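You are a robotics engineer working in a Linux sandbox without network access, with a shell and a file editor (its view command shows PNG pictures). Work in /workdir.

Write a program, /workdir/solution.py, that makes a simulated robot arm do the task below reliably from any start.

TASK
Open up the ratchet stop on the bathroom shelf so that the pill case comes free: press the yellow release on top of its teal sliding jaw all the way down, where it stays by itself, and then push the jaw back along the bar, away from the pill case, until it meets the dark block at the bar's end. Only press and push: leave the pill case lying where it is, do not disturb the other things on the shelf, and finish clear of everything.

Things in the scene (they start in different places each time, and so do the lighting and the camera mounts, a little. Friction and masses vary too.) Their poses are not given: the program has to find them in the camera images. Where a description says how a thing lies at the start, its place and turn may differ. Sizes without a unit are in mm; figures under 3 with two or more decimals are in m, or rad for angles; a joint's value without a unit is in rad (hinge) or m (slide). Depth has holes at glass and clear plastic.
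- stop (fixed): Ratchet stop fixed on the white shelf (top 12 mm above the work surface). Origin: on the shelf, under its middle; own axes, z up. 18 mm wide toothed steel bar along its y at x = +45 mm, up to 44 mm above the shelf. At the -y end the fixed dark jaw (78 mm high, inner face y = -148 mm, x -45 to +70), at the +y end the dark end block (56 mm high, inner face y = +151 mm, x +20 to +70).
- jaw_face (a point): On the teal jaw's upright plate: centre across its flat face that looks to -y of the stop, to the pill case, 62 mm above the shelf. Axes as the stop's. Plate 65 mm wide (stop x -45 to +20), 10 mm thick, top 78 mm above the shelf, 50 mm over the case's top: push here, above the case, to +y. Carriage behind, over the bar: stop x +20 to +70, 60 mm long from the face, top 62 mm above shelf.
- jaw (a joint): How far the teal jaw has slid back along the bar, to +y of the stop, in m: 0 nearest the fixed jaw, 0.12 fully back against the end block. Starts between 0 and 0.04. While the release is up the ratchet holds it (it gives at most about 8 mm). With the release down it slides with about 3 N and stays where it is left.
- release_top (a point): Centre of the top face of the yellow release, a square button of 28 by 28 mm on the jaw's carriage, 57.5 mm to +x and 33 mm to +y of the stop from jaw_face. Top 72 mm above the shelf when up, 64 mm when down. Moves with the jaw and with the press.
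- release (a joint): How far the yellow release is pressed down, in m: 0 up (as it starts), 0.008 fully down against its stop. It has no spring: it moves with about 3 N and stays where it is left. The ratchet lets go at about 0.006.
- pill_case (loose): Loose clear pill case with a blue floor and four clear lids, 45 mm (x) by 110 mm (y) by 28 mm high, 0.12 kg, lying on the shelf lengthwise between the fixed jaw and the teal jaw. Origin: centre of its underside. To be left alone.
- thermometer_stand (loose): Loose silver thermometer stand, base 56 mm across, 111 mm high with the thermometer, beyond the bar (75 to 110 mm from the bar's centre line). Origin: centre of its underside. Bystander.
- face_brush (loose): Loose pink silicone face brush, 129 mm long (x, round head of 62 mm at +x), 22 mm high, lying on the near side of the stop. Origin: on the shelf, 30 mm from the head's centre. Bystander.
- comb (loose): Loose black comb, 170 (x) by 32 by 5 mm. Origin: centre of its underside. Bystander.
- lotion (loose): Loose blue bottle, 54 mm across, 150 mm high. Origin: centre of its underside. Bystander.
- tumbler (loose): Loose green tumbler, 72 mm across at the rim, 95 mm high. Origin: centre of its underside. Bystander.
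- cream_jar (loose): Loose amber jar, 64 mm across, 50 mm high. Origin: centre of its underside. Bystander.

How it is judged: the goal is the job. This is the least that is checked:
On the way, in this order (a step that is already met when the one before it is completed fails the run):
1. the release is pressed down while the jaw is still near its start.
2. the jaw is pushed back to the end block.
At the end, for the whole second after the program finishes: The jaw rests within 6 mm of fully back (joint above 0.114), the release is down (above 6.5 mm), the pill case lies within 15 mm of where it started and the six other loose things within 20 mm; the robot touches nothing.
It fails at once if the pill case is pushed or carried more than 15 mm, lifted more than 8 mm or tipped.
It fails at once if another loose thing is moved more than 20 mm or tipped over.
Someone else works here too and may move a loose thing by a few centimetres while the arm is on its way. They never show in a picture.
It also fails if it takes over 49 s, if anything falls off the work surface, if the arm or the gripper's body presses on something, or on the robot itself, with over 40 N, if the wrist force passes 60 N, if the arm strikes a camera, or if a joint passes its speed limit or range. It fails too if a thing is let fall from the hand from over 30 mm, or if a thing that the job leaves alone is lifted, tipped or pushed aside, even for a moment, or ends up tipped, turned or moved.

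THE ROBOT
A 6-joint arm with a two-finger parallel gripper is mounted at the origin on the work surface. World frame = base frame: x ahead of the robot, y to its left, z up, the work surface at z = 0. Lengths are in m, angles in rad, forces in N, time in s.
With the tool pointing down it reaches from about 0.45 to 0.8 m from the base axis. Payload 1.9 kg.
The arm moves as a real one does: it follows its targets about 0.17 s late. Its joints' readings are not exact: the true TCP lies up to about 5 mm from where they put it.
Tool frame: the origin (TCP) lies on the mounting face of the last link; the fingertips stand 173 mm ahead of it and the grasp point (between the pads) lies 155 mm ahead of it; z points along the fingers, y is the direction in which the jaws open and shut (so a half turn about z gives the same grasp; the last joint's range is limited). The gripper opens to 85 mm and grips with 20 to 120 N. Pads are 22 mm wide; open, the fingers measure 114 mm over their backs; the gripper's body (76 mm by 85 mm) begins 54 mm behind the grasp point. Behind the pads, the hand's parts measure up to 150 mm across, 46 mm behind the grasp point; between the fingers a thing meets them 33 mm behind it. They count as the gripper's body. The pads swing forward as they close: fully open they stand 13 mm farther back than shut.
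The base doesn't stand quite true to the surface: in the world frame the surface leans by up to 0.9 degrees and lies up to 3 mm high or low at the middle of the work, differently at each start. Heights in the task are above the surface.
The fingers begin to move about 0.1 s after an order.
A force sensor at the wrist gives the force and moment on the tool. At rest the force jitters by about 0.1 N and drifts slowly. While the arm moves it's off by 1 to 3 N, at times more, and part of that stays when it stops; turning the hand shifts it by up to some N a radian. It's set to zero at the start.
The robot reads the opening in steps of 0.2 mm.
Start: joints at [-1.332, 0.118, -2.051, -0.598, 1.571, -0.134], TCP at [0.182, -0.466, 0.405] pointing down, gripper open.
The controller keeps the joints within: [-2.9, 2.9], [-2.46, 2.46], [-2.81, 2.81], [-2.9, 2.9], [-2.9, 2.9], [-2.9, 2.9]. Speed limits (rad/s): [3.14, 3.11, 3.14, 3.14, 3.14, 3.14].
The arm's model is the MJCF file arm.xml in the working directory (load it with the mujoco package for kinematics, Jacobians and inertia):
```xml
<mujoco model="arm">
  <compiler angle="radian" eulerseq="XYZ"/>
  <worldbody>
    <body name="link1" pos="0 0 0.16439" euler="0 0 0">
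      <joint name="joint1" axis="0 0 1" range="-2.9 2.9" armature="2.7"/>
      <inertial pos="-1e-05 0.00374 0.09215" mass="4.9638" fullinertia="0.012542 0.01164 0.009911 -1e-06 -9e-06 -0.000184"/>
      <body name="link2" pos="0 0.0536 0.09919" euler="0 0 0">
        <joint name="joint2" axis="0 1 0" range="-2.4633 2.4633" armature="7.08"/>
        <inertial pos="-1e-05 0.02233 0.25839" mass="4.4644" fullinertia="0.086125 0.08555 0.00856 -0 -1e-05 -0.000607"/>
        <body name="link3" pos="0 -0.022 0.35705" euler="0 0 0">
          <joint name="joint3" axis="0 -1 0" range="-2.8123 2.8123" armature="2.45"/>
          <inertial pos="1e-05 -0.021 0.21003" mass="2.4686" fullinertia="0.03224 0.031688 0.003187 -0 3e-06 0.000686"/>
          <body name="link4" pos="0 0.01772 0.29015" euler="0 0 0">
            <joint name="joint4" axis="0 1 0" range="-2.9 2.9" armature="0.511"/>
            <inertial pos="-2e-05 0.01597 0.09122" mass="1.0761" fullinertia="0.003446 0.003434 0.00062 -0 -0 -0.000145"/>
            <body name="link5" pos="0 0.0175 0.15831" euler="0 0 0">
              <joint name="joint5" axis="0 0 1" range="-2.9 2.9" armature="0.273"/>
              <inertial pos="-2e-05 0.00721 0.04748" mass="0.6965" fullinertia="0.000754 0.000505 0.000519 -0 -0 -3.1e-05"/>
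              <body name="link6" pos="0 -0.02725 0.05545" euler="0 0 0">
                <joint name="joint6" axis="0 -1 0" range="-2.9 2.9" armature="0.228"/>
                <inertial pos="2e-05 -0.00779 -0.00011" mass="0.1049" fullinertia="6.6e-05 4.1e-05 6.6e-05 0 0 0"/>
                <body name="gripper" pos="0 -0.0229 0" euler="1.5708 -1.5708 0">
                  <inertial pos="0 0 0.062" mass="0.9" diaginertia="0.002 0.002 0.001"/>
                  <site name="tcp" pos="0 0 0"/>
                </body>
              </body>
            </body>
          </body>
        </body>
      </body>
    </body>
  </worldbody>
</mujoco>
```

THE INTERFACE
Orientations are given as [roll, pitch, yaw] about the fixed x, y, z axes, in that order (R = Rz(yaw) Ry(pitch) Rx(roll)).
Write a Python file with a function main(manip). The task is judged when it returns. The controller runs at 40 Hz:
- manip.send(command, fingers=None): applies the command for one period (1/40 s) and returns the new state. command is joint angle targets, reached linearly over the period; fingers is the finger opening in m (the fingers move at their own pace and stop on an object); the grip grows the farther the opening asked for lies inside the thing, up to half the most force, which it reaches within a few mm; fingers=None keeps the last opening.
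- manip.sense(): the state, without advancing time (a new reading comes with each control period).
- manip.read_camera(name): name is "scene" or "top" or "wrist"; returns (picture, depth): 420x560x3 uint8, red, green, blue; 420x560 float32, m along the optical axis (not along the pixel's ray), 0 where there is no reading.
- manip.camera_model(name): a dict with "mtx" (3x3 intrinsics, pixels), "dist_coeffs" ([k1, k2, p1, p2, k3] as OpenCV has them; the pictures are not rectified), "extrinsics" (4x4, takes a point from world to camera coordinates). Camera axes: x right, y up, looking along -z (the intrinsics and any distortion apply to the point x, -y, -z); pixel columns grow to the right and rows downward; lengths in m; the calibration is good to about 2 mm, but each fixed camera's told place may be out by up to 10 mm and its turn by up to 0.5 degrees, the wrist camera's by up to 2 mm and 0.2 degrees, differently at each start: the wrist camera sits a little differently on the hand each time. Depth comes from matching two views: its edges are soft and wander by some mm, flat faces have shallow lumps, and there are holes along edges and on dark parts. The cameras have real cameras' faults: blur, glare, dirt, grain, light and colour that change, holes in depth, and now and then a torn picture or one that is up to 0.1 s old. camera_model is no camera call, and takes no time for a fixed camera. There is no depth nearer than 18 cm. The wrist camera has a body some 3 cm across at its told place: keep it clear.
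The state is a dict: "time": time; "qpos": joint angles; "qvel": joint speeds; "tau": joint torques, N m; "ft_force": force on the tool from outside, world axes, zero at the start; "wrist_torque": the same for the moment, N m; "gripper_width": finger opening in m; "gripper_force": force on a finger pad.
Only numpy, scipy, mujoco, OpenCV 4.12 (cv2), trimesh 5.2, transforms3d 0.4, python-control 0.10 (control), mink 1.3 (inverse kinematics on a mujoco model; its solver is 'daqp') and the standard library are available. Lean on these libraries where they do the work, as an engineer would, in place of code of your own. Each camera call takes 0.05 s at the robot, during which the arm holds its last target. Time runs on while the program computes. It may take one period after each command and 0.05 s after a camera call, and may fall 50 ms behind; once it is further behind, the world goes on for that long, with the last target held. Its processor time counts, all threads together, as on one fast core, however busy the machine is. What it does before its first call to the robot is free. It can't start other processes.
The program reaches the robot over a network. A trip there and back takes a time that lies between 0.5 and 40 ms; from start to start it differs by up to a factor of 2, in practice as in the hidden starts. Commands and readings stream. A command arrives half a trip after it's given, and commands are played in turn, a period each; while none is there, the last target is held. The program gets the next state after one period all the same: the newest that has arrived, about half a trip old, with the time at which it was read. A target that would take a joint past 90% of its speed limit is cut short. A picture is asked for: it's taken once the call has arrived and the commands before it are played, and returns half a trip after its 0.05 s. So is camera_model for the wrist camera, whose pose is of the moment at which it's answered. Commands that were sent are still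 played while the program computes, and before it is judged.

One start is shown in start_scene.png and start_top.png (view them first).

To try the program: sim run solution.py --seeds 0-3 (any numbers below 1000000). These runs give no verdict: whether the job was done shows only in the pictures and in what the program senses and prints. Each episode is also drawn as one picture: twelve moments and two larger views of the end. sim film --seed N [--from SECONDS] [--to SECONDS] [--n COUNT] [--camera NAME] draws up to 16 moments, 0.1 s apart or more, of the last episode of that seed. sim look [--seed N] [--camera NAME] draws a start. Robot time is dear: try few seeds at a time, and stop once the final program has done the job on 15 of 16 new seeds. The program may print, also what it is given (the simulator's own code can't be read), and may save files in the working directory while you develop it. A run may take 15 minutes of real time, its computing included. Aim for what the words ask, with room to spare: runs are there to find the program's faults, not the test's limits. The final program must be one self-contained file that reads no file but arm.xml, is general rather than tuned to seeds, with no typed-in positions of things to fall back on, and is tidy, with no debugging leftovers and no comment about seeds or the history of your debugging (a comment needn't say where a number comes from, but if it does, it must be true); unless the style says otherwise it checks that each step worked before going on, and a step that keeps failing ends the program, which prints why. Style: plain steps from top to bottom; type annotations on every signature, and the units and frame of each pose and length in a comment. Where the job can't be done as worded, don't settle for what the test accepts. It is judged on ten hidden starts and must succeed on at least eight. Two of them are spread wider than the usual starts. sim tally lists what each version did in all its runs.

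View /workdir/start_scene.png

View /workdir/start_top.png

```bash
cd /workdir; ls -la; sim --help; cat arm.xml | head -5; nproc
```

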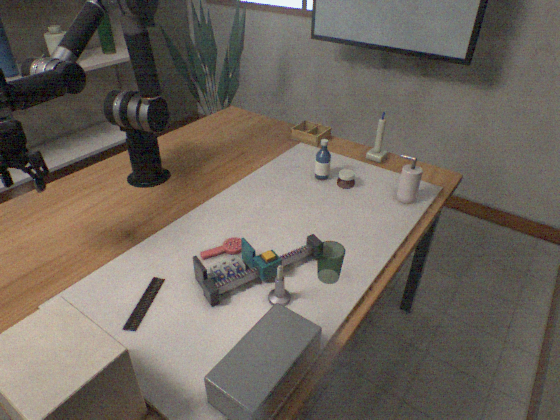

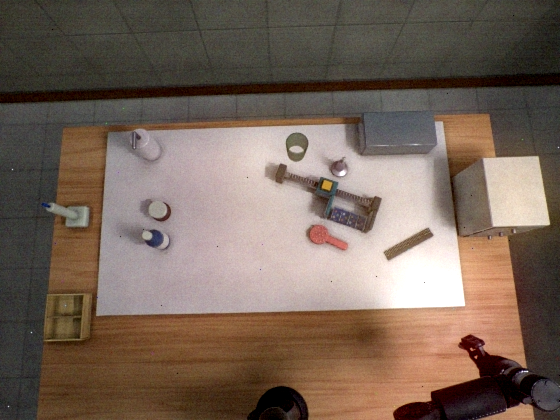

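```text
total 816
drwxr-xr-x  3 agent agent   4096 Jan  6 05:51 .
drwxr-xr-x 23 root  root    4096 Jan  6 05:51 ..
-rw-r--r--  1 agent agent   2070 Jan  1  1970 arm.xml
drwxr-xr-x  2 agent agent   4096 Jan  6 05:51 pics
-rw-r--r--  1 agent agent 422338 Jan  1  1970 start_scene.png
-rw-r--r--  1 agent agent 392356 Jan  1  1970 start_top.png
usage: sim [-h] {run,look,film,tally} ...

positional arguments:
  {run,look,film,tally}

options:
  -h, --help            show this help message and exit
<mujoco model="arm">
  <compiler angle="radian" eulerseq="XYZ"/>
  <worldbody>
    <body name="link1" pos="0 0 0.16439" euler="0 0 0">
      <joint name="joint1" axis="0 0 1" range="-2.9 2.9" armature="2.7"/>
4
```

```bash
cd /workdir; sim run --help; sim look --help; sim film --help; ls pics; for s in 1 2 3 4 5 6; do sim look --seed $s --camera top; done; sim look --seed 1 --camera wrist
```

```text
usage: sim run [-h] [--seeds SEEDS] [--film] program

positional arguments:
  program

options:
  -h, --help     show this help message and exit
  --seeds SEEDS
  --film
usage: sim look [-h] [--seed SEED] [--camera CAMERA]

options:
  -h, --help       show this help message and exit
  --seed SEED
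  --camera CAMERA
usage: sim film [-h] [--seed SEED] [--from START] [--to STOP] [--n N]
                [--camera CAMERA]

options:
  -h, --help       show this help message and exit
  --seed SEED
  --from START
  --to STOP
  --n N
  --camera CAMERA
picture: /workdir/pics/look_1.png
picture: /workdir/pics/look_2.png
picture: /workdir/pics/look_3.png
picture: /workdir/pics/look_4.png
picture: /workdir/pics/look_5.png
picture: /workdir/pics/look_6.png
picture: /workdir/pics/look_7.png
```

```bash
cd /workdir; python -c "
import cv2,numpy as np
im=[cv2.imread(f'pics/look_{i}.png') for i in range(1,7)]
print(im[0].shape)
cv2.imwrite('m.png',np.vstack([np.hstack(im[:3]),np.hstack(im[3:])]))"
```

View /workdir/m.png

View /workdir/pics/look_7.png

```text
(420, 560, 3)
```

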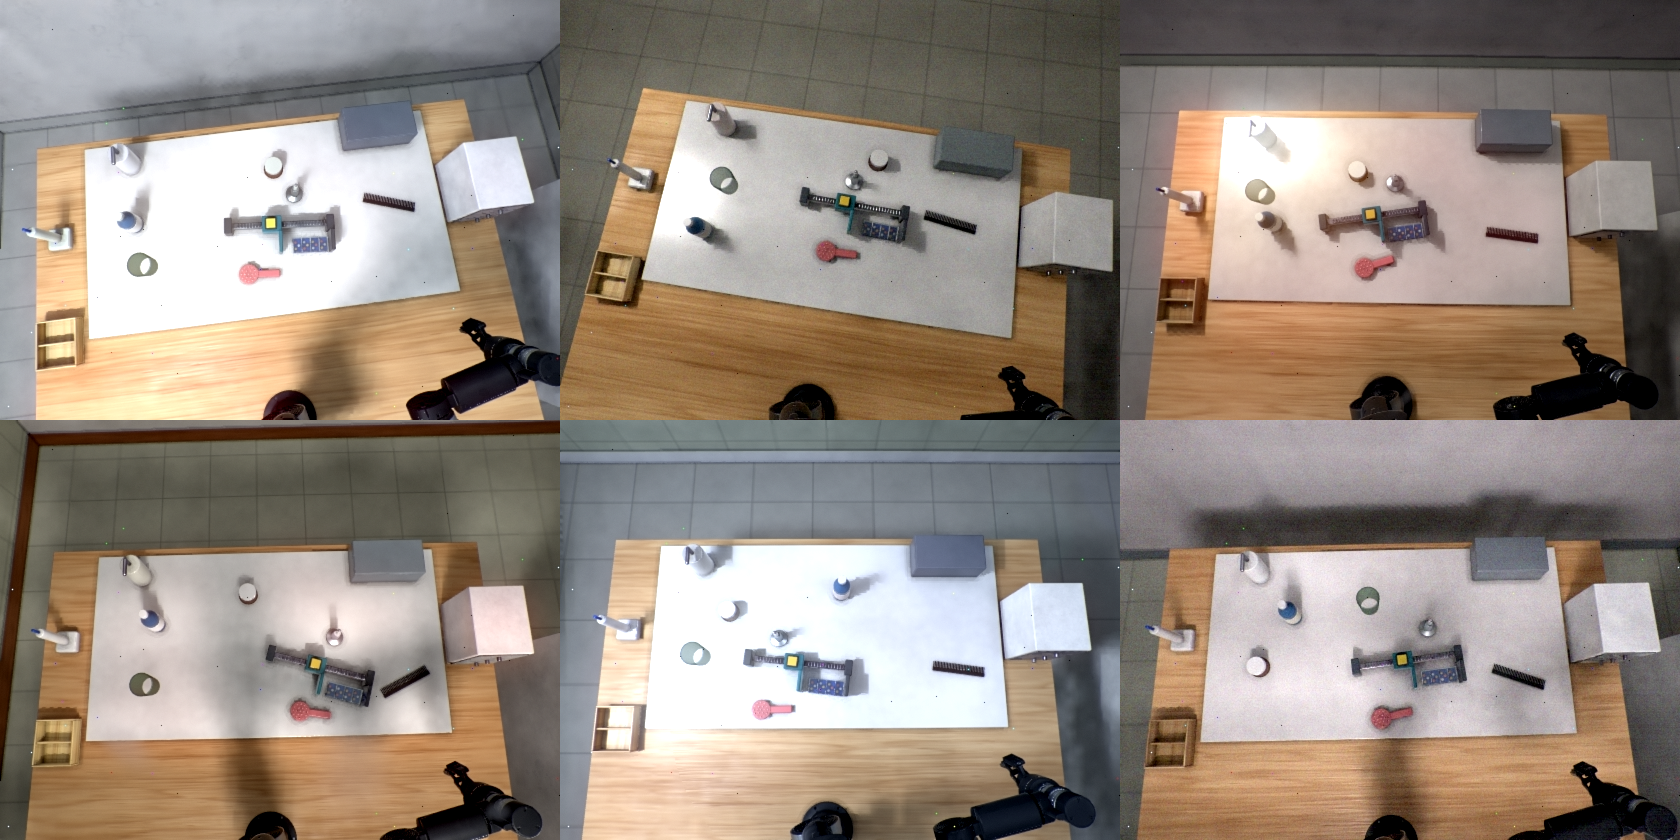

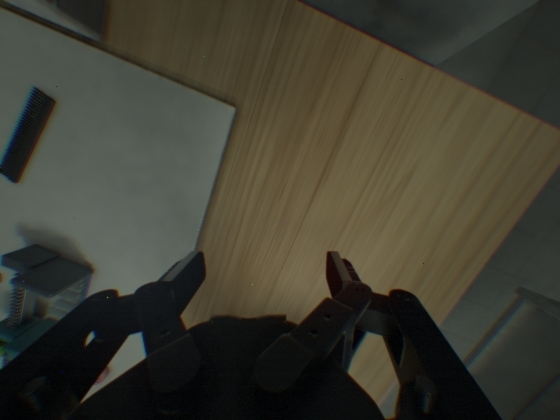

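```bash
cd /workdir; mkdir -p data; cat > probe0.py <<'E'
import numpy as np, pickle, mujoco, time
def main(manip):
    out={}
    s=manip.sense(); out['s']=s
    for n in ('top','scene','wrist'):
        out[n]=(manip.read_camera(n),manip.camera_model(n))
        print(n,out[n][1], np.linalg.inv(out[n][1]['extrinsics']).round(3))
    m=mujoco.MjModel.from_xml_path('arm.xml'); d=mujoco.MjData(m); d.qpos[:]=s['qpos']; mujoco.mj_kinematics(m,d)
    T=np.eye(4);T[:3,:3]=d.site_xmat[0].reshape(3,3);T[:3,3]=d.site_xpos[0]
    print(s); print(T.round(3)); print((np.linalg.inv(T)@np.linalg.inv(out['wrist'][1]['extrinsics'])).round(4))
    pickle.dump(out,open(f'data/p0_{time.time_ns()}.pkl','wb'))
E
sim run probe0.py --seeds 0-1; ls data
```

```text
seed 0: ran (1.54 s)
  peaks (forces smoothed over 0.04 s; joint_speed as a share of its limit): {'wrist_N': 0.02, 'joint_speed': 0.0}
  printed:
    top {'mtx': array([[376.80125,   0.     , 274.90625],
           [  0.     , 376.74   , 213.9625 ],
           [  0.     ,   0.     ,   1.     ]]), 'dist_coeffs': array([-0.04981,  0.05189, -0.00034,  0.00079, -0.01515]), 'extrinsics': array([[ 0.02023691, -0.99978132, -0.00527104, -0.03080169],
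           [ 0.98055666,  0.01881795,  0.19533181, -0.60093273],
           [-0.19518991, -0.00912147,  0.98072305, -1.1256324 ],
           [ 0.        ,  0.        ,  0.        ,  1.        ]])} [[ 0.02   0.981 -0.195  0.37 ]
     [-1.     0.019 -0.009 -0.03 ]
     [-0.005  0.195  0.981  1.221]
     [ 0.     0.     0.     1.   ]]
    scene {'mtx': array([[403.15333333,   0.        , 281.7225    ],
           [  0.        , 403.27583333, 209.98416667],
           [  0.        ,   0.        ,   1.        ]]), 'dist_coeffs': array([0., 0., 0., 0., 0.]), 'extrinsics': array([[ 0.81608571,  0.577866  ,  0.00866038, -0.4662937 ],
           [-0.33371952,  0.45895196,  0.82340414,  0.13453656],
           [ 0.47184256, -0.67485849,  0.5673893 , -1.52423668],
           [ 0.        ,  0.        ,  0.        ,  1.        ]])} [[ 0.816 -0.334  0.472  1.145]
     [ 0.578  0.459 -0.675 -0.821]
     [ 0.009  0.823  0.567  0.758]
     [ 0.     0.     0.     1.   ]]
    wrist {'mtx': array([[204.64448105,   0.        , 288.86177924],
           [  0.        , 204.26392092, 214.47495881],
           [  0.        ,   0.        ,   1.        ]]), 'dist_coeffs': array([0., 0., 0., 0., 0.]), 'extrinsics': array([[-0.93111059, -0.36473345, -0.00160588, -0.01460798],
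           [ 0.3495851 , -0.89116596, -0.28915997, -0.44043843],
           [ 0.10403521, -0.2698013 ,  0.95727944, -0.52415927],
           [ 0.        ,  0.        ,  0.        ,  1.        ]])} [[-0.931  0.35   0.104  0.195]
     [-0.365 -0.891 -0.27  -0.539]
     [-0.002 -0.289  0.957  0.374]
     [ 0.     0.     0.     1.   ]]
    {'time': 0.0, 'qpos': array([-1.33199832,  0.11820518, -2.05138734, -0.59755979,  1.57080049,
           -0.1340038 ]), 'qvel': array([ 0.00081108, -0.00049409, -0.00138021, -0.00036875, -0.00173451,
           -0.00021159]), 'tau': array([-6.67017668e-02, -1.86094726e+01,  1.52401942e+01, -4.40970408e+00,
           -3.46139831e-03,  2.73460248e-03]), 'ft_force': array([0., 0., 0.]), 'wrist_torque': array([-5.08334476e-05, -7.15242848e-04,  4.32657837e-04]), 'gripper_force': 0.0, 'gripper_width': 0.08537600000000001}
    [[ 0.364 -0.931 -0.     0.182]
     [-0.931 -0.364  0.001 -0.466]
     [-0.001 -0.    -1.     0.404]
     [ 0.     0.     0.     1.   ]]
    [[ 6.000e-04  9.576e-01  2.880e-01  7.330e-02]
     [ 1.000e+00 -9.000e-04  1.200e-03  1.490e-02]
     [ 1.400e-03  2.880e-01 -9.576e-01  2.970e-02]
     [ 0.000e+00  0.000e+00  0.000e+00  1.000e+00]]
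seed 1: ran (1.54 s)
  peaks (forces smoothed over 0.04 s; joint_speed as a share of its limit): {'wrist_N': 0.02, 'joint_speed': 0.0}
  printed:
    top {'mtx': array([[376.80125,   0.     , 274.90625],
           [  0.     , 376.74   , 213.9625 ],
           [  0.     ,   0.     ,   1.     ]]), 'dist_coeffs': array([-0.04981,  0.05189, -0.00034,  0.00079, -0.01515]), 'extrinsics': array([[-0.1243493 , -0.99223711, -0.00166379,  0.05272457],
           [ 0.97397911, -0.12238103,  0.19075527, -0.59770808],
           [-0.18947807,  0.02209978,  0.98163622, -1.10606851],
           [ 0.        ,  0.        ,  0.        ,  1.        ]])} [[-0.124  0.974 -0.189  0.379]
     [-0.992 -0.122  0.022  0.004]
     [-0.002  0.191  0.982  1.2  ]
     [ 0.     0.     0.     1.   ]]
    scene {'mtx': array([[403.15333333,   0.        , 281.7225    ],
           [  0.        , 403.27583333, 209.98416667],
           [  0.        ,   0.        ,   1.        ]]), 'dist_coeffs': array([0., 0., 0., 0., 0.]), 'extrinsics': array([[ 0.8337057 ,  0.55164108, -0.02503861, -0.49440962],
           [-0.31074535,  0.50615186,  0.80451702,  0.1494924 ],
           [ 0.45647797, -0.66294979,  0.59340158, -1.49198257],
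           [ 0.        ,  0.        ,  0.        ,  1.        ]])} [[ 0.834 -0.311  0.456  1.14 ]
     [ 0.552  0.506 -0.663 -0.792]
     [-0.025  0.805  0.593  0.753]
     [ 0.     0.     0.     1.   ]]
    wrist {'mtx': array([[204.64448105,   0.        , 288.86177924],
           [  0.        , 204.26392092, 214.47495881],
           [  0.        ,   0.        ,   1.        ]]), 'dist_coeffs': array([0., 0., 0., 0., 0.]), 'extrinsics': array([[-0.93111499, -0.36472224, -0.00160296, -0.01461168],
           [ 0.34957335, -0.89116985, -0.2891622 , -0.4404378 ],
           [ 0.10403537, -0.26980361,  0.95727877, -0.52416038],
           [ 0.        ,  0.        ,  0.        ,  1.        ]])} [[-0.931  0.35   0.104  0.195]
     [-0.365 -0.891 -0.27  -0.539]
     [-0.002 -0.289  0.957  0.374]
     [ 0.     0.     0.     1.   ]]
    {'time': 0.0, 'qpos': array([-1.33200885,  0.11821062, -2.05138829, -0.59756179,  1.57079769,
           -0.13399888]), 'qvel': array([-2.59823354e-04,  1.56814229e-04, -1.70577474e-03,  7.74814863e-06,
            1.45492402e-03,  1.63292060e-03]), 'tau': array([ 2.31361963e-01, -1.87472131e+01,  1.51939304e+01, -4.40374040e+00,
            1.66980610e-02,  6.43598317e-03]), 'ft_force': array([0., 0., 0.]), 'wrist_torque': array([0.00829007, 0.0055264 , 0.00312379]), 'gripper_force': 0.0, 'gripper_width': 0.08537600000000001}
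    [[ 0.364 -0.931 -0.     0.182]
     [-0.931 -0.364  0.001 -0.466]
     [-0.001 -0.    -1.     0.404]
     [ 0.     0.     0.     1.   ]]
    [[ 6.000e-04  9.576e-01  2.880e-01  7.330e-02]
     [ 1.000e+00 -9.000e-04  1.200e-03  1.490e-02]
     [ 1.400e-03  2.880e-01 -9.576e-01  2.970e-02]
     [ 0.000e+00  0.000e+00  0.000e+00  1.000e+00]]
2 run
p0_1799214788366910949.pkl
p0_1799214790752951847.pkl
```

```bash
cd /workdir; cat > util.py <<'E'
import numpy as np, cv2
def cloud(depth,model):
    v,u=np.mgrid[:depth.shape[0],:depth.shape[1]]
    xy=cv2.undistortPoints(np.stack([u,v],-1).reshape(-1,1,2).astype(np.float32),model['mtx'],model['dist_coeffs']).reshape(*depth.shape,2)
    c=np.stack([xy[...,0]*depth,-xy[...,1]*depth,-depth],-1)
    T=np.linalg.inv(model['extrinsics'])
    return c@T[:3,:3].T+T[:3,3]
E
python -c "
import pickle,glob,cv2,numpy as np
from util import *
rows=[]
for f in sorted(glob.glob('data/p0*')):
    o=pickle.load(open(f,'rb')); (rgb,d),m=o['top']; P=cloud(d,m)
    h=cv2.applyColorMap(np.clip((P[...,2]+.02)/.14*255,0,255).astype(np.uint8),cv2.COLORMAP_TURBO); h[d==0]=0
    rows.append(cv2.resize(np.hstack([rgb[120:290,200:420,::-1],h[120:290,200:420]]),None,fx=3.5,fy=3.5,interpolation=cv2.INTER_NEAREST))
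cv2.imwrite('m.png',np.vstack(rows))
for i in range(1,8):
    im=cv2.imread(f'pics/look_{i}.png' if i<7 else 'start_top.png'); hsv=cv2.cvtColor(im,cv2.COLOR_BGR2HSV)
    for nm,lo,hi in (('y',(20,110,90),(38,255,255)),('t',(76,90,30),(100,255,255))):
        n,l,st,c=cv2.connectedComponentsWithStats(cv2.inRange(hsv,lo,hi))
        print(i,nm,[(st[k,4],c[k].round(),np.median(hsv[l==k],0)) for k in range(1,n) if st[k,4]>25][:6])
"
```

View /workdir/m.png

```text
1 y [(np.int32(67), array([271., 222.]), array([ 30., 127., 255.]))]
1 t [(np.int32(156), array([276., 229.]), array([ 98., 101., 152.]))]
2 y [(np.int32(82), array([284., 200.]), array([ 24., 169., 184.]))]
2 t [(np.int32(228), array([287., 209.]), array([ 93.5, 146.5,  70. ]))]
3 y [(np.int32(61), array([249., 213.]), array([ 20., 165., 217.]))]
3 t []
4 y [(np.int32(89), array([315., 243.]), array([ 22., 157., 221.]))]
4 t [(np.int32(99), array([321., 256.]), array([ 95., 114.,  89.]))]
5 y [(np.int32(37), array([232., 240.]), array([ 27., 122., 255.]))]
5 t [(np.int32(59), array([239., 242.]), array([100., 127., 154.]))]
6 y [(np.int32(87), array([282., 239.]), array([ 24., 163., 179.]))]
6 t [(np.int32(219), array([287., 245.]), array([ 96., 148.,  76.]))]
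7 y [(np.int32(71), array([327., 184.]), array([ 20., 171., 195.])), (np.int32(33), array([ 51., 298.]), array([ 20., 150., 106.])), (np.int32(108), array([ 67., 302.]), array([ 21., 128., 112.])), (np.int32(32), array([ 61., 310.]), array([ 20. , 127.5, 113.5])), (np.int32(132), array([ 65., 326.]), array([ 20., 125., 111.]))]
7 t []
```

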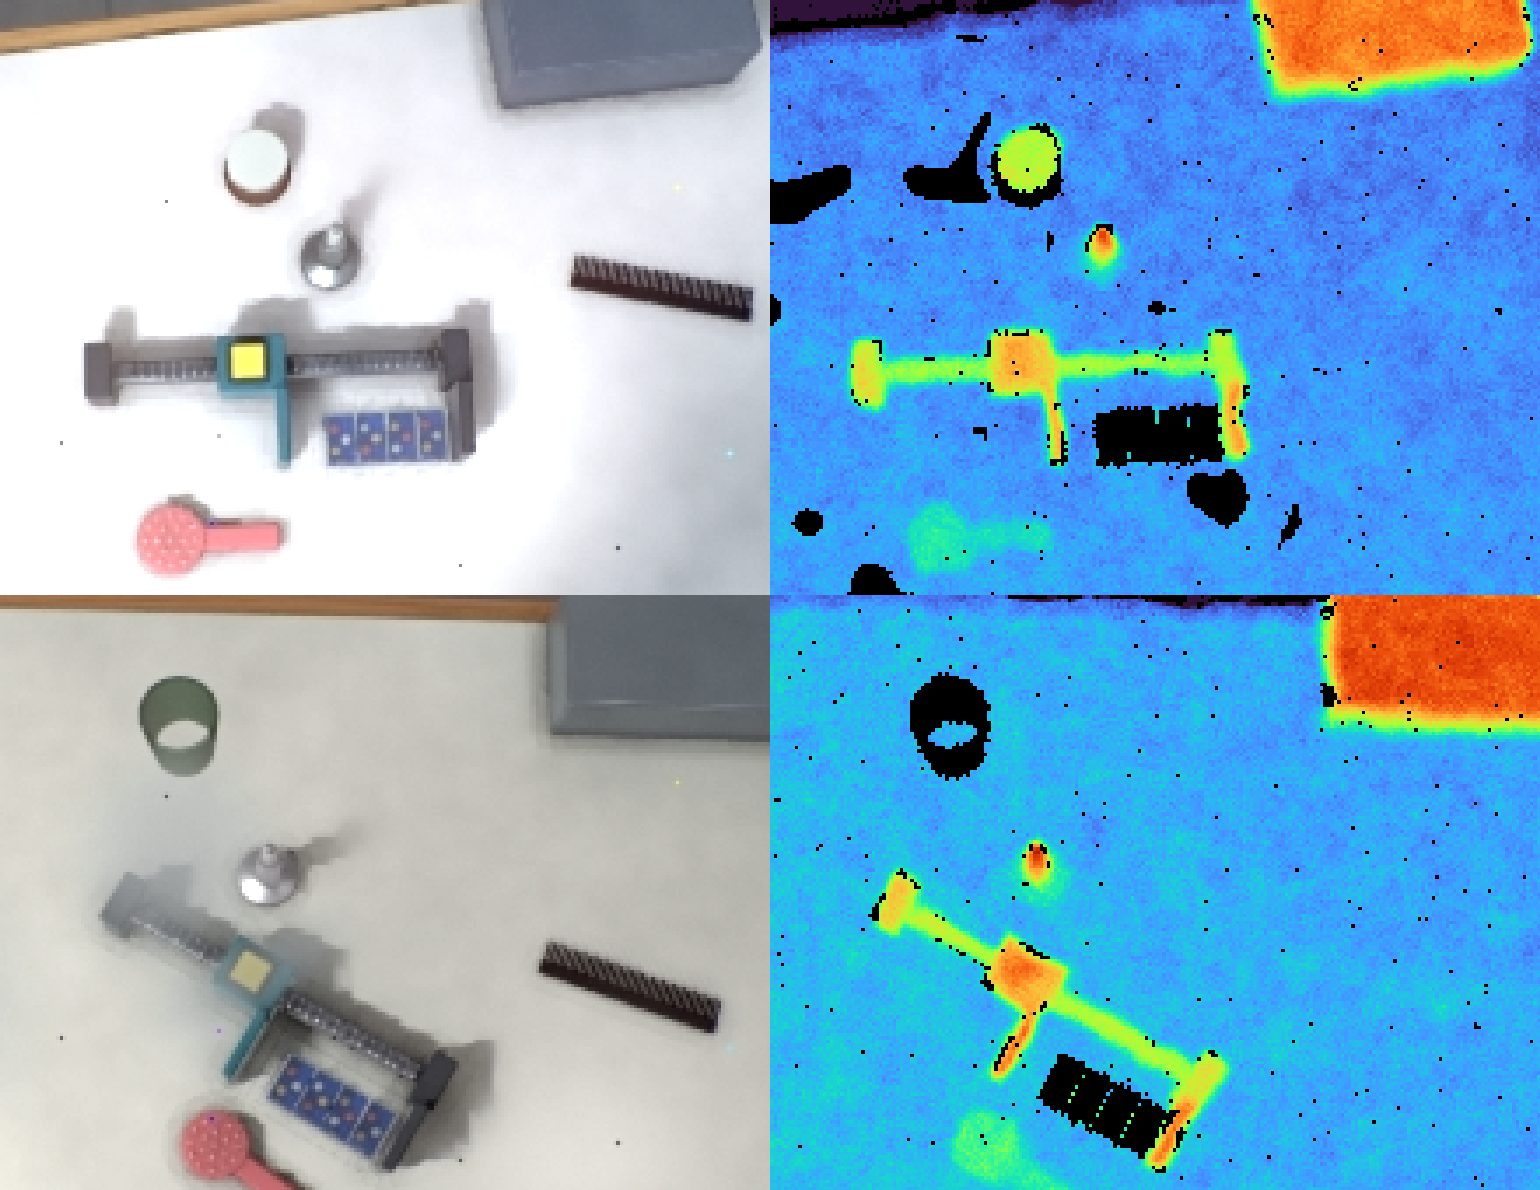

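```bash
cd /workdir; cat > core.py <<'E'
from __future__ import annotations

from dataclasses import dataclass
from typing import Any

import cv2
import mink
import mujoco
import numpy as np
from scipy.optimize import least_squares
from scipy.spatial.transform import Rotation

PERIOD = 1 / 40
TIP = 0.173
def stop_boxes(jaw):
    face=-0.029+jaw
    return np.array([
        [0.036,0.054,-0.148,0.151,0.044],
        [-0.045,0.020,-0.160,-0.148,0.078],
        [0.020,0.070,-0.170,-0.148,0.056],
        [0.020,0.070,0.151,0.173,0.056],
        [-0.045,0.020,face,face+0.010,0.078],
        [0.020,0.070,face,face+0.060,0.062],
        [0.031,0.059,face+0.019,face+0.047,0.072]])

def read_points(manip,camera):
    _,depth=manip.read_camera(camera)
    model=manip.camera_model(camera)
    rows,cols=np.nonzero(depth>0)
    rays=cv2.undistortPoints(np.column_stack([cols,rows]).astype(np.float32)[:,None],model['mtx'],model['dist_coeffs'])[:,0]
    local=np.column_stack([rays[:,0],-rays[:,1],-np.ones(len(rays))])*depth[rows,cols,None]
    pose=np.linalg.inv(model['extrinsics'])
    return local@pose[:3,:3].T+pose[:3,3]

def fit_shelf(points):
    low=points[np.abs(points[:,2]-0.012)<0.03][::7]
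    A=np.column_stack([low[:,:2],np.ones(len(low))])
    plane=np.array([0,0,np.median(low[:,2])])
    for band in (0.012,0.008,0.005,0.004):
        k=np.abs(low[:,2]-A@plane)<band
        plane=np.linalg.lstsq(A[k],low[k,2],rcond=None)[0]
    return plane

def search(points):
    cell=0.005
    lo=np.array([0.2,-0.6]); shape=(160,240)
    P=points[(points[:,0]>0.3)&(points[:,0]<0.9)&(np.abs(points[:,1])<0.45)]
    pl=fit_shelf(P)
    h=points[:,2]-points[:,:2]@pl[:2]-pl[2]
    vote=np.where((h>0.028)&(h<0.09),1.,-1.)
    rng=[[lo[0],lo[0]+cell*shape[0]],[lo[1],lo[1]+cell*shape[1]]]
    s=np.histogram2d(points[:,0],points[:,1],shape,rng,weights=vote)[0]; n=np.histogram2d(points[:,0],points[:,1],shape,rng)[0]
    img=(s/np.maximum(n,1)).astype(np.float32)
    g=np.stack(np.meshgrid(*[np.arange(-42,43)*cell]*2,indexing='ij'),-1)
    best=[]
    for yaw in np.radians(np.arange(-180,180,4)):
        c,sn=np.cos(yaw),np.sin(yaw); l=g@np.array([[c,-sn],[sn,c]])
        b=stop_boxes(0.02); d=np.maximum(np.maximum(b[:,0]-l[...,:1],l[...,:1]-b[:,1]),np.maximum(b[:,2]-l[...,1:],l[...,1:]-b[:,3])).min(-1)
        ins=d<0; ring=(d>0.008)&(d<0.025)
        t=(ins/ins.sum()-ring/ring.sum()).astype(np.float32)/2
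        r=cv2.filter2D(img,-1,t,borderType=cv2.BORDER_CONSTANT); i=np.unravel_index(r.argmax(),r.shape)
        best.append((r[i],*(lo+(np.array(i)+.5)*cell),yaw))
    return max(best),pl

class Arm:
    def __init__(self,manip):
        self.manip=manip
        self.model=mujoco.MjModel.from_xml_path('arm.xml')
        self.ik=mink.Configuration(self.model); self.fk=mink.Configuration(self.model)
        self.task=mink.FrameTask('tcp','site',1.0,0.5)
        self.state=manip.sense(); self.ik.update(self.state['qpos'])
    def pose(self,c):
        T=c.get_transform_frame_to_world('tcp','site').as_matrix()
        return T[:3,3]+TIP*T[:3,2], np.arctan2(T[1,0],T[0,0])
    def tip(self):
        self.fk.update(self.state['qpos']); return self.pose(self.fk)[0]
    def step(self,tip,yaw,fingers=None):
        R=mink.SO3.from_rpy_radians(np.pi,0,yaw)
        self.task.set_target(mink.SE3.from_rotation_and_translation(R,tip+[0,0,TIP]))
        for _ in range(2):
            self.ik.integrate_inplace(mink.solve_ik(self.ik,[self.task],PERIOD,'daqp',damping=1e-6),PERIOD)
        self.state=self.manip.send(self.ik.q,fingers)
    def move(self,tip,yaw,T,fingers=None):
        p,y=self.pose(self.ik); n=int(T/PERIOD)
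        for i in range(1,n+1):
            u=i/n; s=u**3*(10-15*u+6*u*u)
            self.step(p+s*(tip-p),y+s*(yaw-y),fingers)
    def hold(self,T):
        for _ in range(int(T/PERIOD)): self.state=self.manip.send(self.ik.q)
E
cat > rec.py <<'E'

import pickle as _pk, time as _t
class _Rec:
    def __init__(s,m): s.m=m; s.log=[]; s.cams=[]
    def sense(s): return s.m.sense()
    def send(s,c,fingers=None):
        r=s.m.send(c,fingers); s.log.append((np.array(c),r)); return r
    def read_camera(s,n):
        r=s.m.read_camera(n); s.cams.append([n,r,None,len(s.log)]); return r
    def camera_model(s,n):
        r=s.m.camera_model(n); s.cams[-1][2]=r; return r
_main=main
def main(manip):
    r=_Rec(manip)
    try: _main(r)
    finally:
        f=f'data/r_{_t.time_ns()}.pkl'; print(f); _pk.dump((r.log,r.cams),open(f,'wb'))
E
cat core.py - rec.py > probe1.py <<'E'
def main(manip):
    arm=Arm(manip)
    (sc,x,y,yaw),pl=search(read_points(manip,'top')); print(sc,x,y,np.degrees(yaw),pl,manip.sense()['time'])
    ex=np.array([np.cos(yaw),np.sin(yaw),0]); ey=np.array([-np.sin(yaw),np.cos(yaw),0])
    v=np.array([x,y,0.22])-0.04*ex
    arm.move(v,yaw,2.5); arm.hold(.6)
    read_points(manip,'wrist');read_points(manip,'wrist')
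    arm.move(v,yaw,1.0,0.0); arm.hold(.3)
    read_points(manip,'wrist');read_points(manip,'scene')
E
python -c "
import pickle,glob,time
from core import *
class M:
    def __init__(s,o): s.o=o
    def read_camera(s,n): return s.o[n][0]
    def camera_model(s,n): return s.o[n][1]
for f in sorted(glob.glob('data/p0*')):
    t=time.time();print(search(read_points(M(pickle.load(open(f,'rb'))),'top')),time.time()-t)
" && sim run probe1.py --seeds 2-3
```

```text
((np.float32(0.83641565), np.float64(0.5275000000000001), np.float64(-0.02749999999999997), np.float64(-0.06981317007977318)), array([-0.01252517,  0.00596522,  0.01484932])) 0.5473904609680176
((np.float32(0.85494745), np.float64(0.5075000000000001), np.float64(-0.007499999999999951), np.float64(-0.4886921905584123)), array([-0.00451389,  0.0084895 ,  0.01705005])) 0.46079015731811523
seed 2: ran (6.32 s, 0.15 s of it while the program computed)
  peaks (forces smoothed over 0.04 s; joint_speed as a share of its limit): {'wrist_N': 0.53, 'joint_speed': 0.3}
  printed:
    0.80466807 0.5925 -0.04749999999999999 0.0 [0.00469828 0.01232581 0.00945809] 0.2167
    data/r_1799214880276278894.pkl
seed 3: ran (6.33 s, 0.23 s of it while the program computed)
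  peaks (forces smoothed over 0.04 s; joint_speed as a share of its limit): {'wrist_N': 0.58, 'joint_speed': 0.34}
  printed:
    0.74908966 0.5325 0.02750000000000008 8.0 [ 0.01111633 -0.00245434  0.01046182] 0.2917
    data/r_1799214878837372349.pkl
seed 2 drawn, picture: /workdir/pics/film_4_2.png
seed 3 drawn, picture: /workdir/pics/film_4_3.png
2 run
```

```bash
cd /workdir; cat > view.py <<'E'
import pickle,glob,cv2,numpy as np,sys
from util import *
rows=[]
for f in sorted(glob.glob('data/r_*'))[-2:]:
    log,cams=pickle.load(open(f,'rb'))
    n,(rgb,d),m,k=cams[1]; P=cloud(d,m)
    h=cv2.applyColorMap(np.clip((P[...,2]+.0)/.11*255,0,255).astype(np.uint8),cv2.COLORMAP_TURBO); h[d==0]=0
    rows.append(np.hstack([rgb[...,::-1],h,cams[3][1][0][...,::-1]]))
    print((log[k-1][0]-log[k-1][1]['qpos']).round(5),log[k-1][1]['ft_force'],log[-1][1]['gripper_width'])
cv2.imwrite('m.png',np.vstack(rows))
E
python view.py
```

View /workdir/m.png

View /workdir/pics/film_4_2.png

```text
[ 2.6e-04  2.5e-04  2.3e-04  2.8e-04 -1.0e-05 -0.0e+00] [-0.53211292 -0.52441437 -0.47840384] 0.0
[ 2.5e-04  2.3e-04  2.2e-04  1.3e-04 -1.0e-05 -1.0e-05] [ 0.11851374  0.34313562 -0.10352882] 0.0
```

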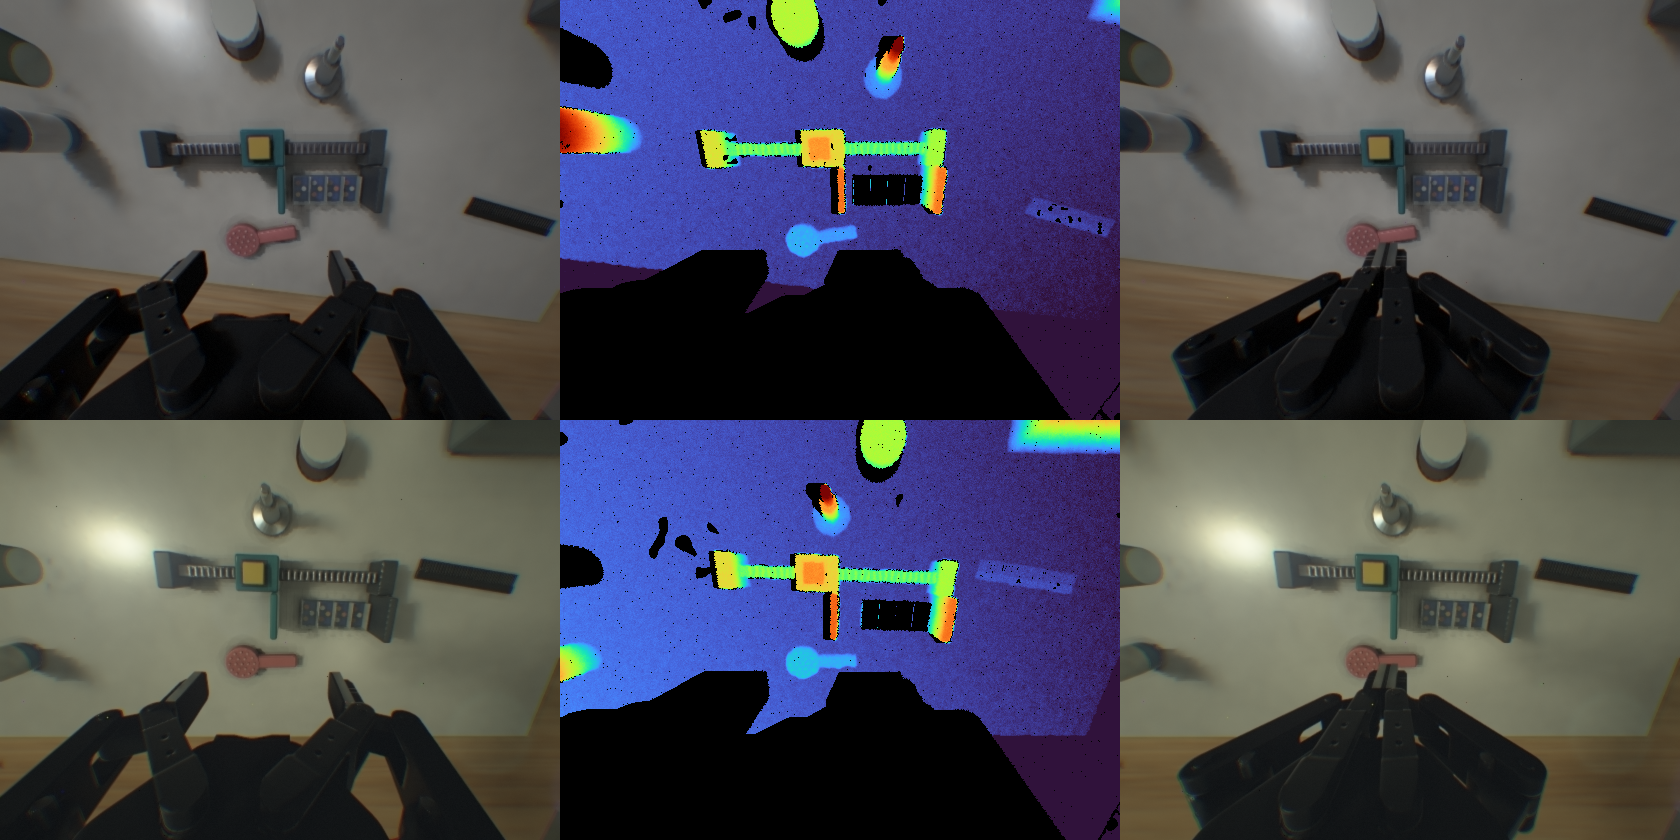

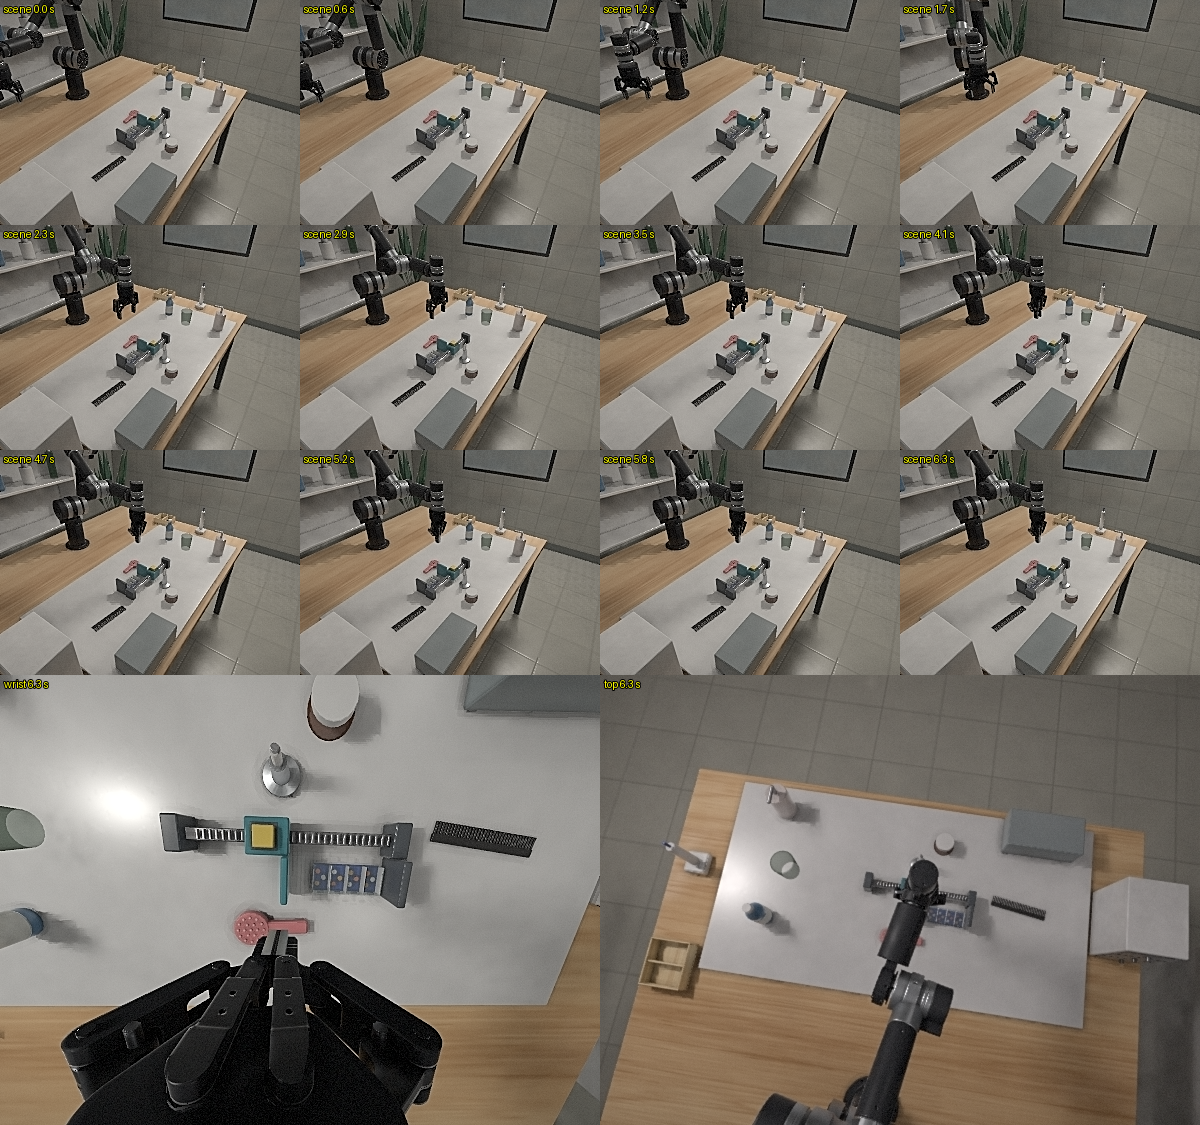

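```bash
cd /workdir; cat > fit.py <<'E'
import pickle,glob,time,cv2
from core import *
class M:
    def __init__(s,c): s.c=c
    def read_camera(s,n): return s.c[1]
    def camera_model(s,n): return s.c[2]
def loc(P,p):
    c,s=np.cos(p[2]),np.sin(p[2]); return np.column_stack([(P[:,:2]-p[:2])@np.array([[c,-s],[s,c]]),P[:,2]])
def dist(L,jaw):
    b=stop_boxes(jaw)
    q=np.stack([np.maximum(b[:,0]-L[:,:1],L[:,:1]-b[:,1]),np.maximum(b[:,2]-L[:,1:2],L[:,1:2]-b[:,3]),L[:,2:]-b[:,4]],-1)
    return (np.linalg.norm(np.maximum(q,0),axis=-1)+np.minimum(q.max(-1),0)).min(-1)
rows=[]
for f in sorted(glob.glob('data/r_*'))[-2:]:
    log,cams=pickle.load(open(f,'rb'))
    (sc,x,y,yaw),_=search(read_points(M(cams[0]),'top'))
    for c in cams[1:4]:
        P=read_points(M(c),'wrist'); P=P[np.hypot(P[:,0]-x,P[:,1]-y)<0.25]; pl=fit_shelf(P); P[:,2]-=P[:,:2]@pl[:2]+pl[2]
        p=np.array([x,y,yaw,0.02]); L=loc(P,p); Q=P[(P[:,2]>0.035)&(dist(L,0.02)<0.03)]
        t=time.time()
        for fs in (0.005,0.0015): p=least_squares(lambda p:dist(loc(Q,p),p[3]),p,loss='cauchy',f_scale=fs,x_scale=[1,1,8,1]).x
        print(p.round(4),pl.round(4),len(Q),np.mean(np.abs(dist(loc(Q,p),p[3]))<0.003),time.time()-t)
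        L=loc(P,p)
        for b in stop_boxes(p[3]):
            k=(L[:,0]>b[0]+.003)&(L[:,0]<b[1]-.003)&(L[:,1]>b[2]+.003)&(L[:,1]<b[3]-.003); print(f'{np.median(L[k,2])*1e3:.1f}',end=' ')
        print()
    im=np.zeros((600,1600,3),np.uint8); col=cv2.applyColorMap(np.clip(L[:,2]/.09*255,0,255).astype(np.uint8),cv2.COLORMAP_TURBO)[:,0]
    px=lambda x,y:(int(800-y*4000),int(340-x*4000))
    for i in np.argsort(L[:,2]): cv2.circle(im,px(*L[i,:2]),2,col[i].tolist(),-1)
    for b in stop_boxes(p[3]): cv2.rectangle(im,px(b[0],b[2]),px(b[1],b[3]),(255,255,255))
    rows.append(im)
cv2.imwrite('m.png',np.vstack(rows))
E
python fit.py
```

View /workdir/m.png

```text
[0.5262 0.0402 0.1654 0.0078] [0.0037 0.0093 0.0044] 5924 0.7800472653612424 1.8248426914215088
41.4 78.1 49.9 56.2 78.3 61.8 72.1 
[0.5246 0.0399 0.164  0.0074] [0.0038 0.0092 0.0044] 5997 0.7870601967650492 2.161243438720703
41.5 78.1 49.7 56.1 78.2 61.9 72.3 
[0.5261 0.0402 0.165  0.0077] [0.0041 0.0091 0.0043] 5979 0.788927914366951 2.6430957317352295
41.5 78.1 49.9 56.2 78.3 61.8 72.3 
[ 0.5822 -0.0497 -0.0265  0.0336] [-0.0066  0.0135  0.0132] 5946 0.787924655230407 1.5542681217193604
41.3 77.8 49.8 56.0 77.7 61.8 72.1 
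[ 0.582  -0.0498 -0.026   0.0339] [-0.0065  0.0133  0.0131] 5942 0.7864355435880175 1.1579866409301758
41.3 77.8 49.7 56.1 78.0 61.8 71.9 
[ 0.582  -0.0495 -0.0255  0.0329] [-0.0065  0.0133  0.0131] 5984 0.7891042780748663 1.2115042209625244
41.4 77.8 49.7 56.1 77.8 61.7 71.9
```

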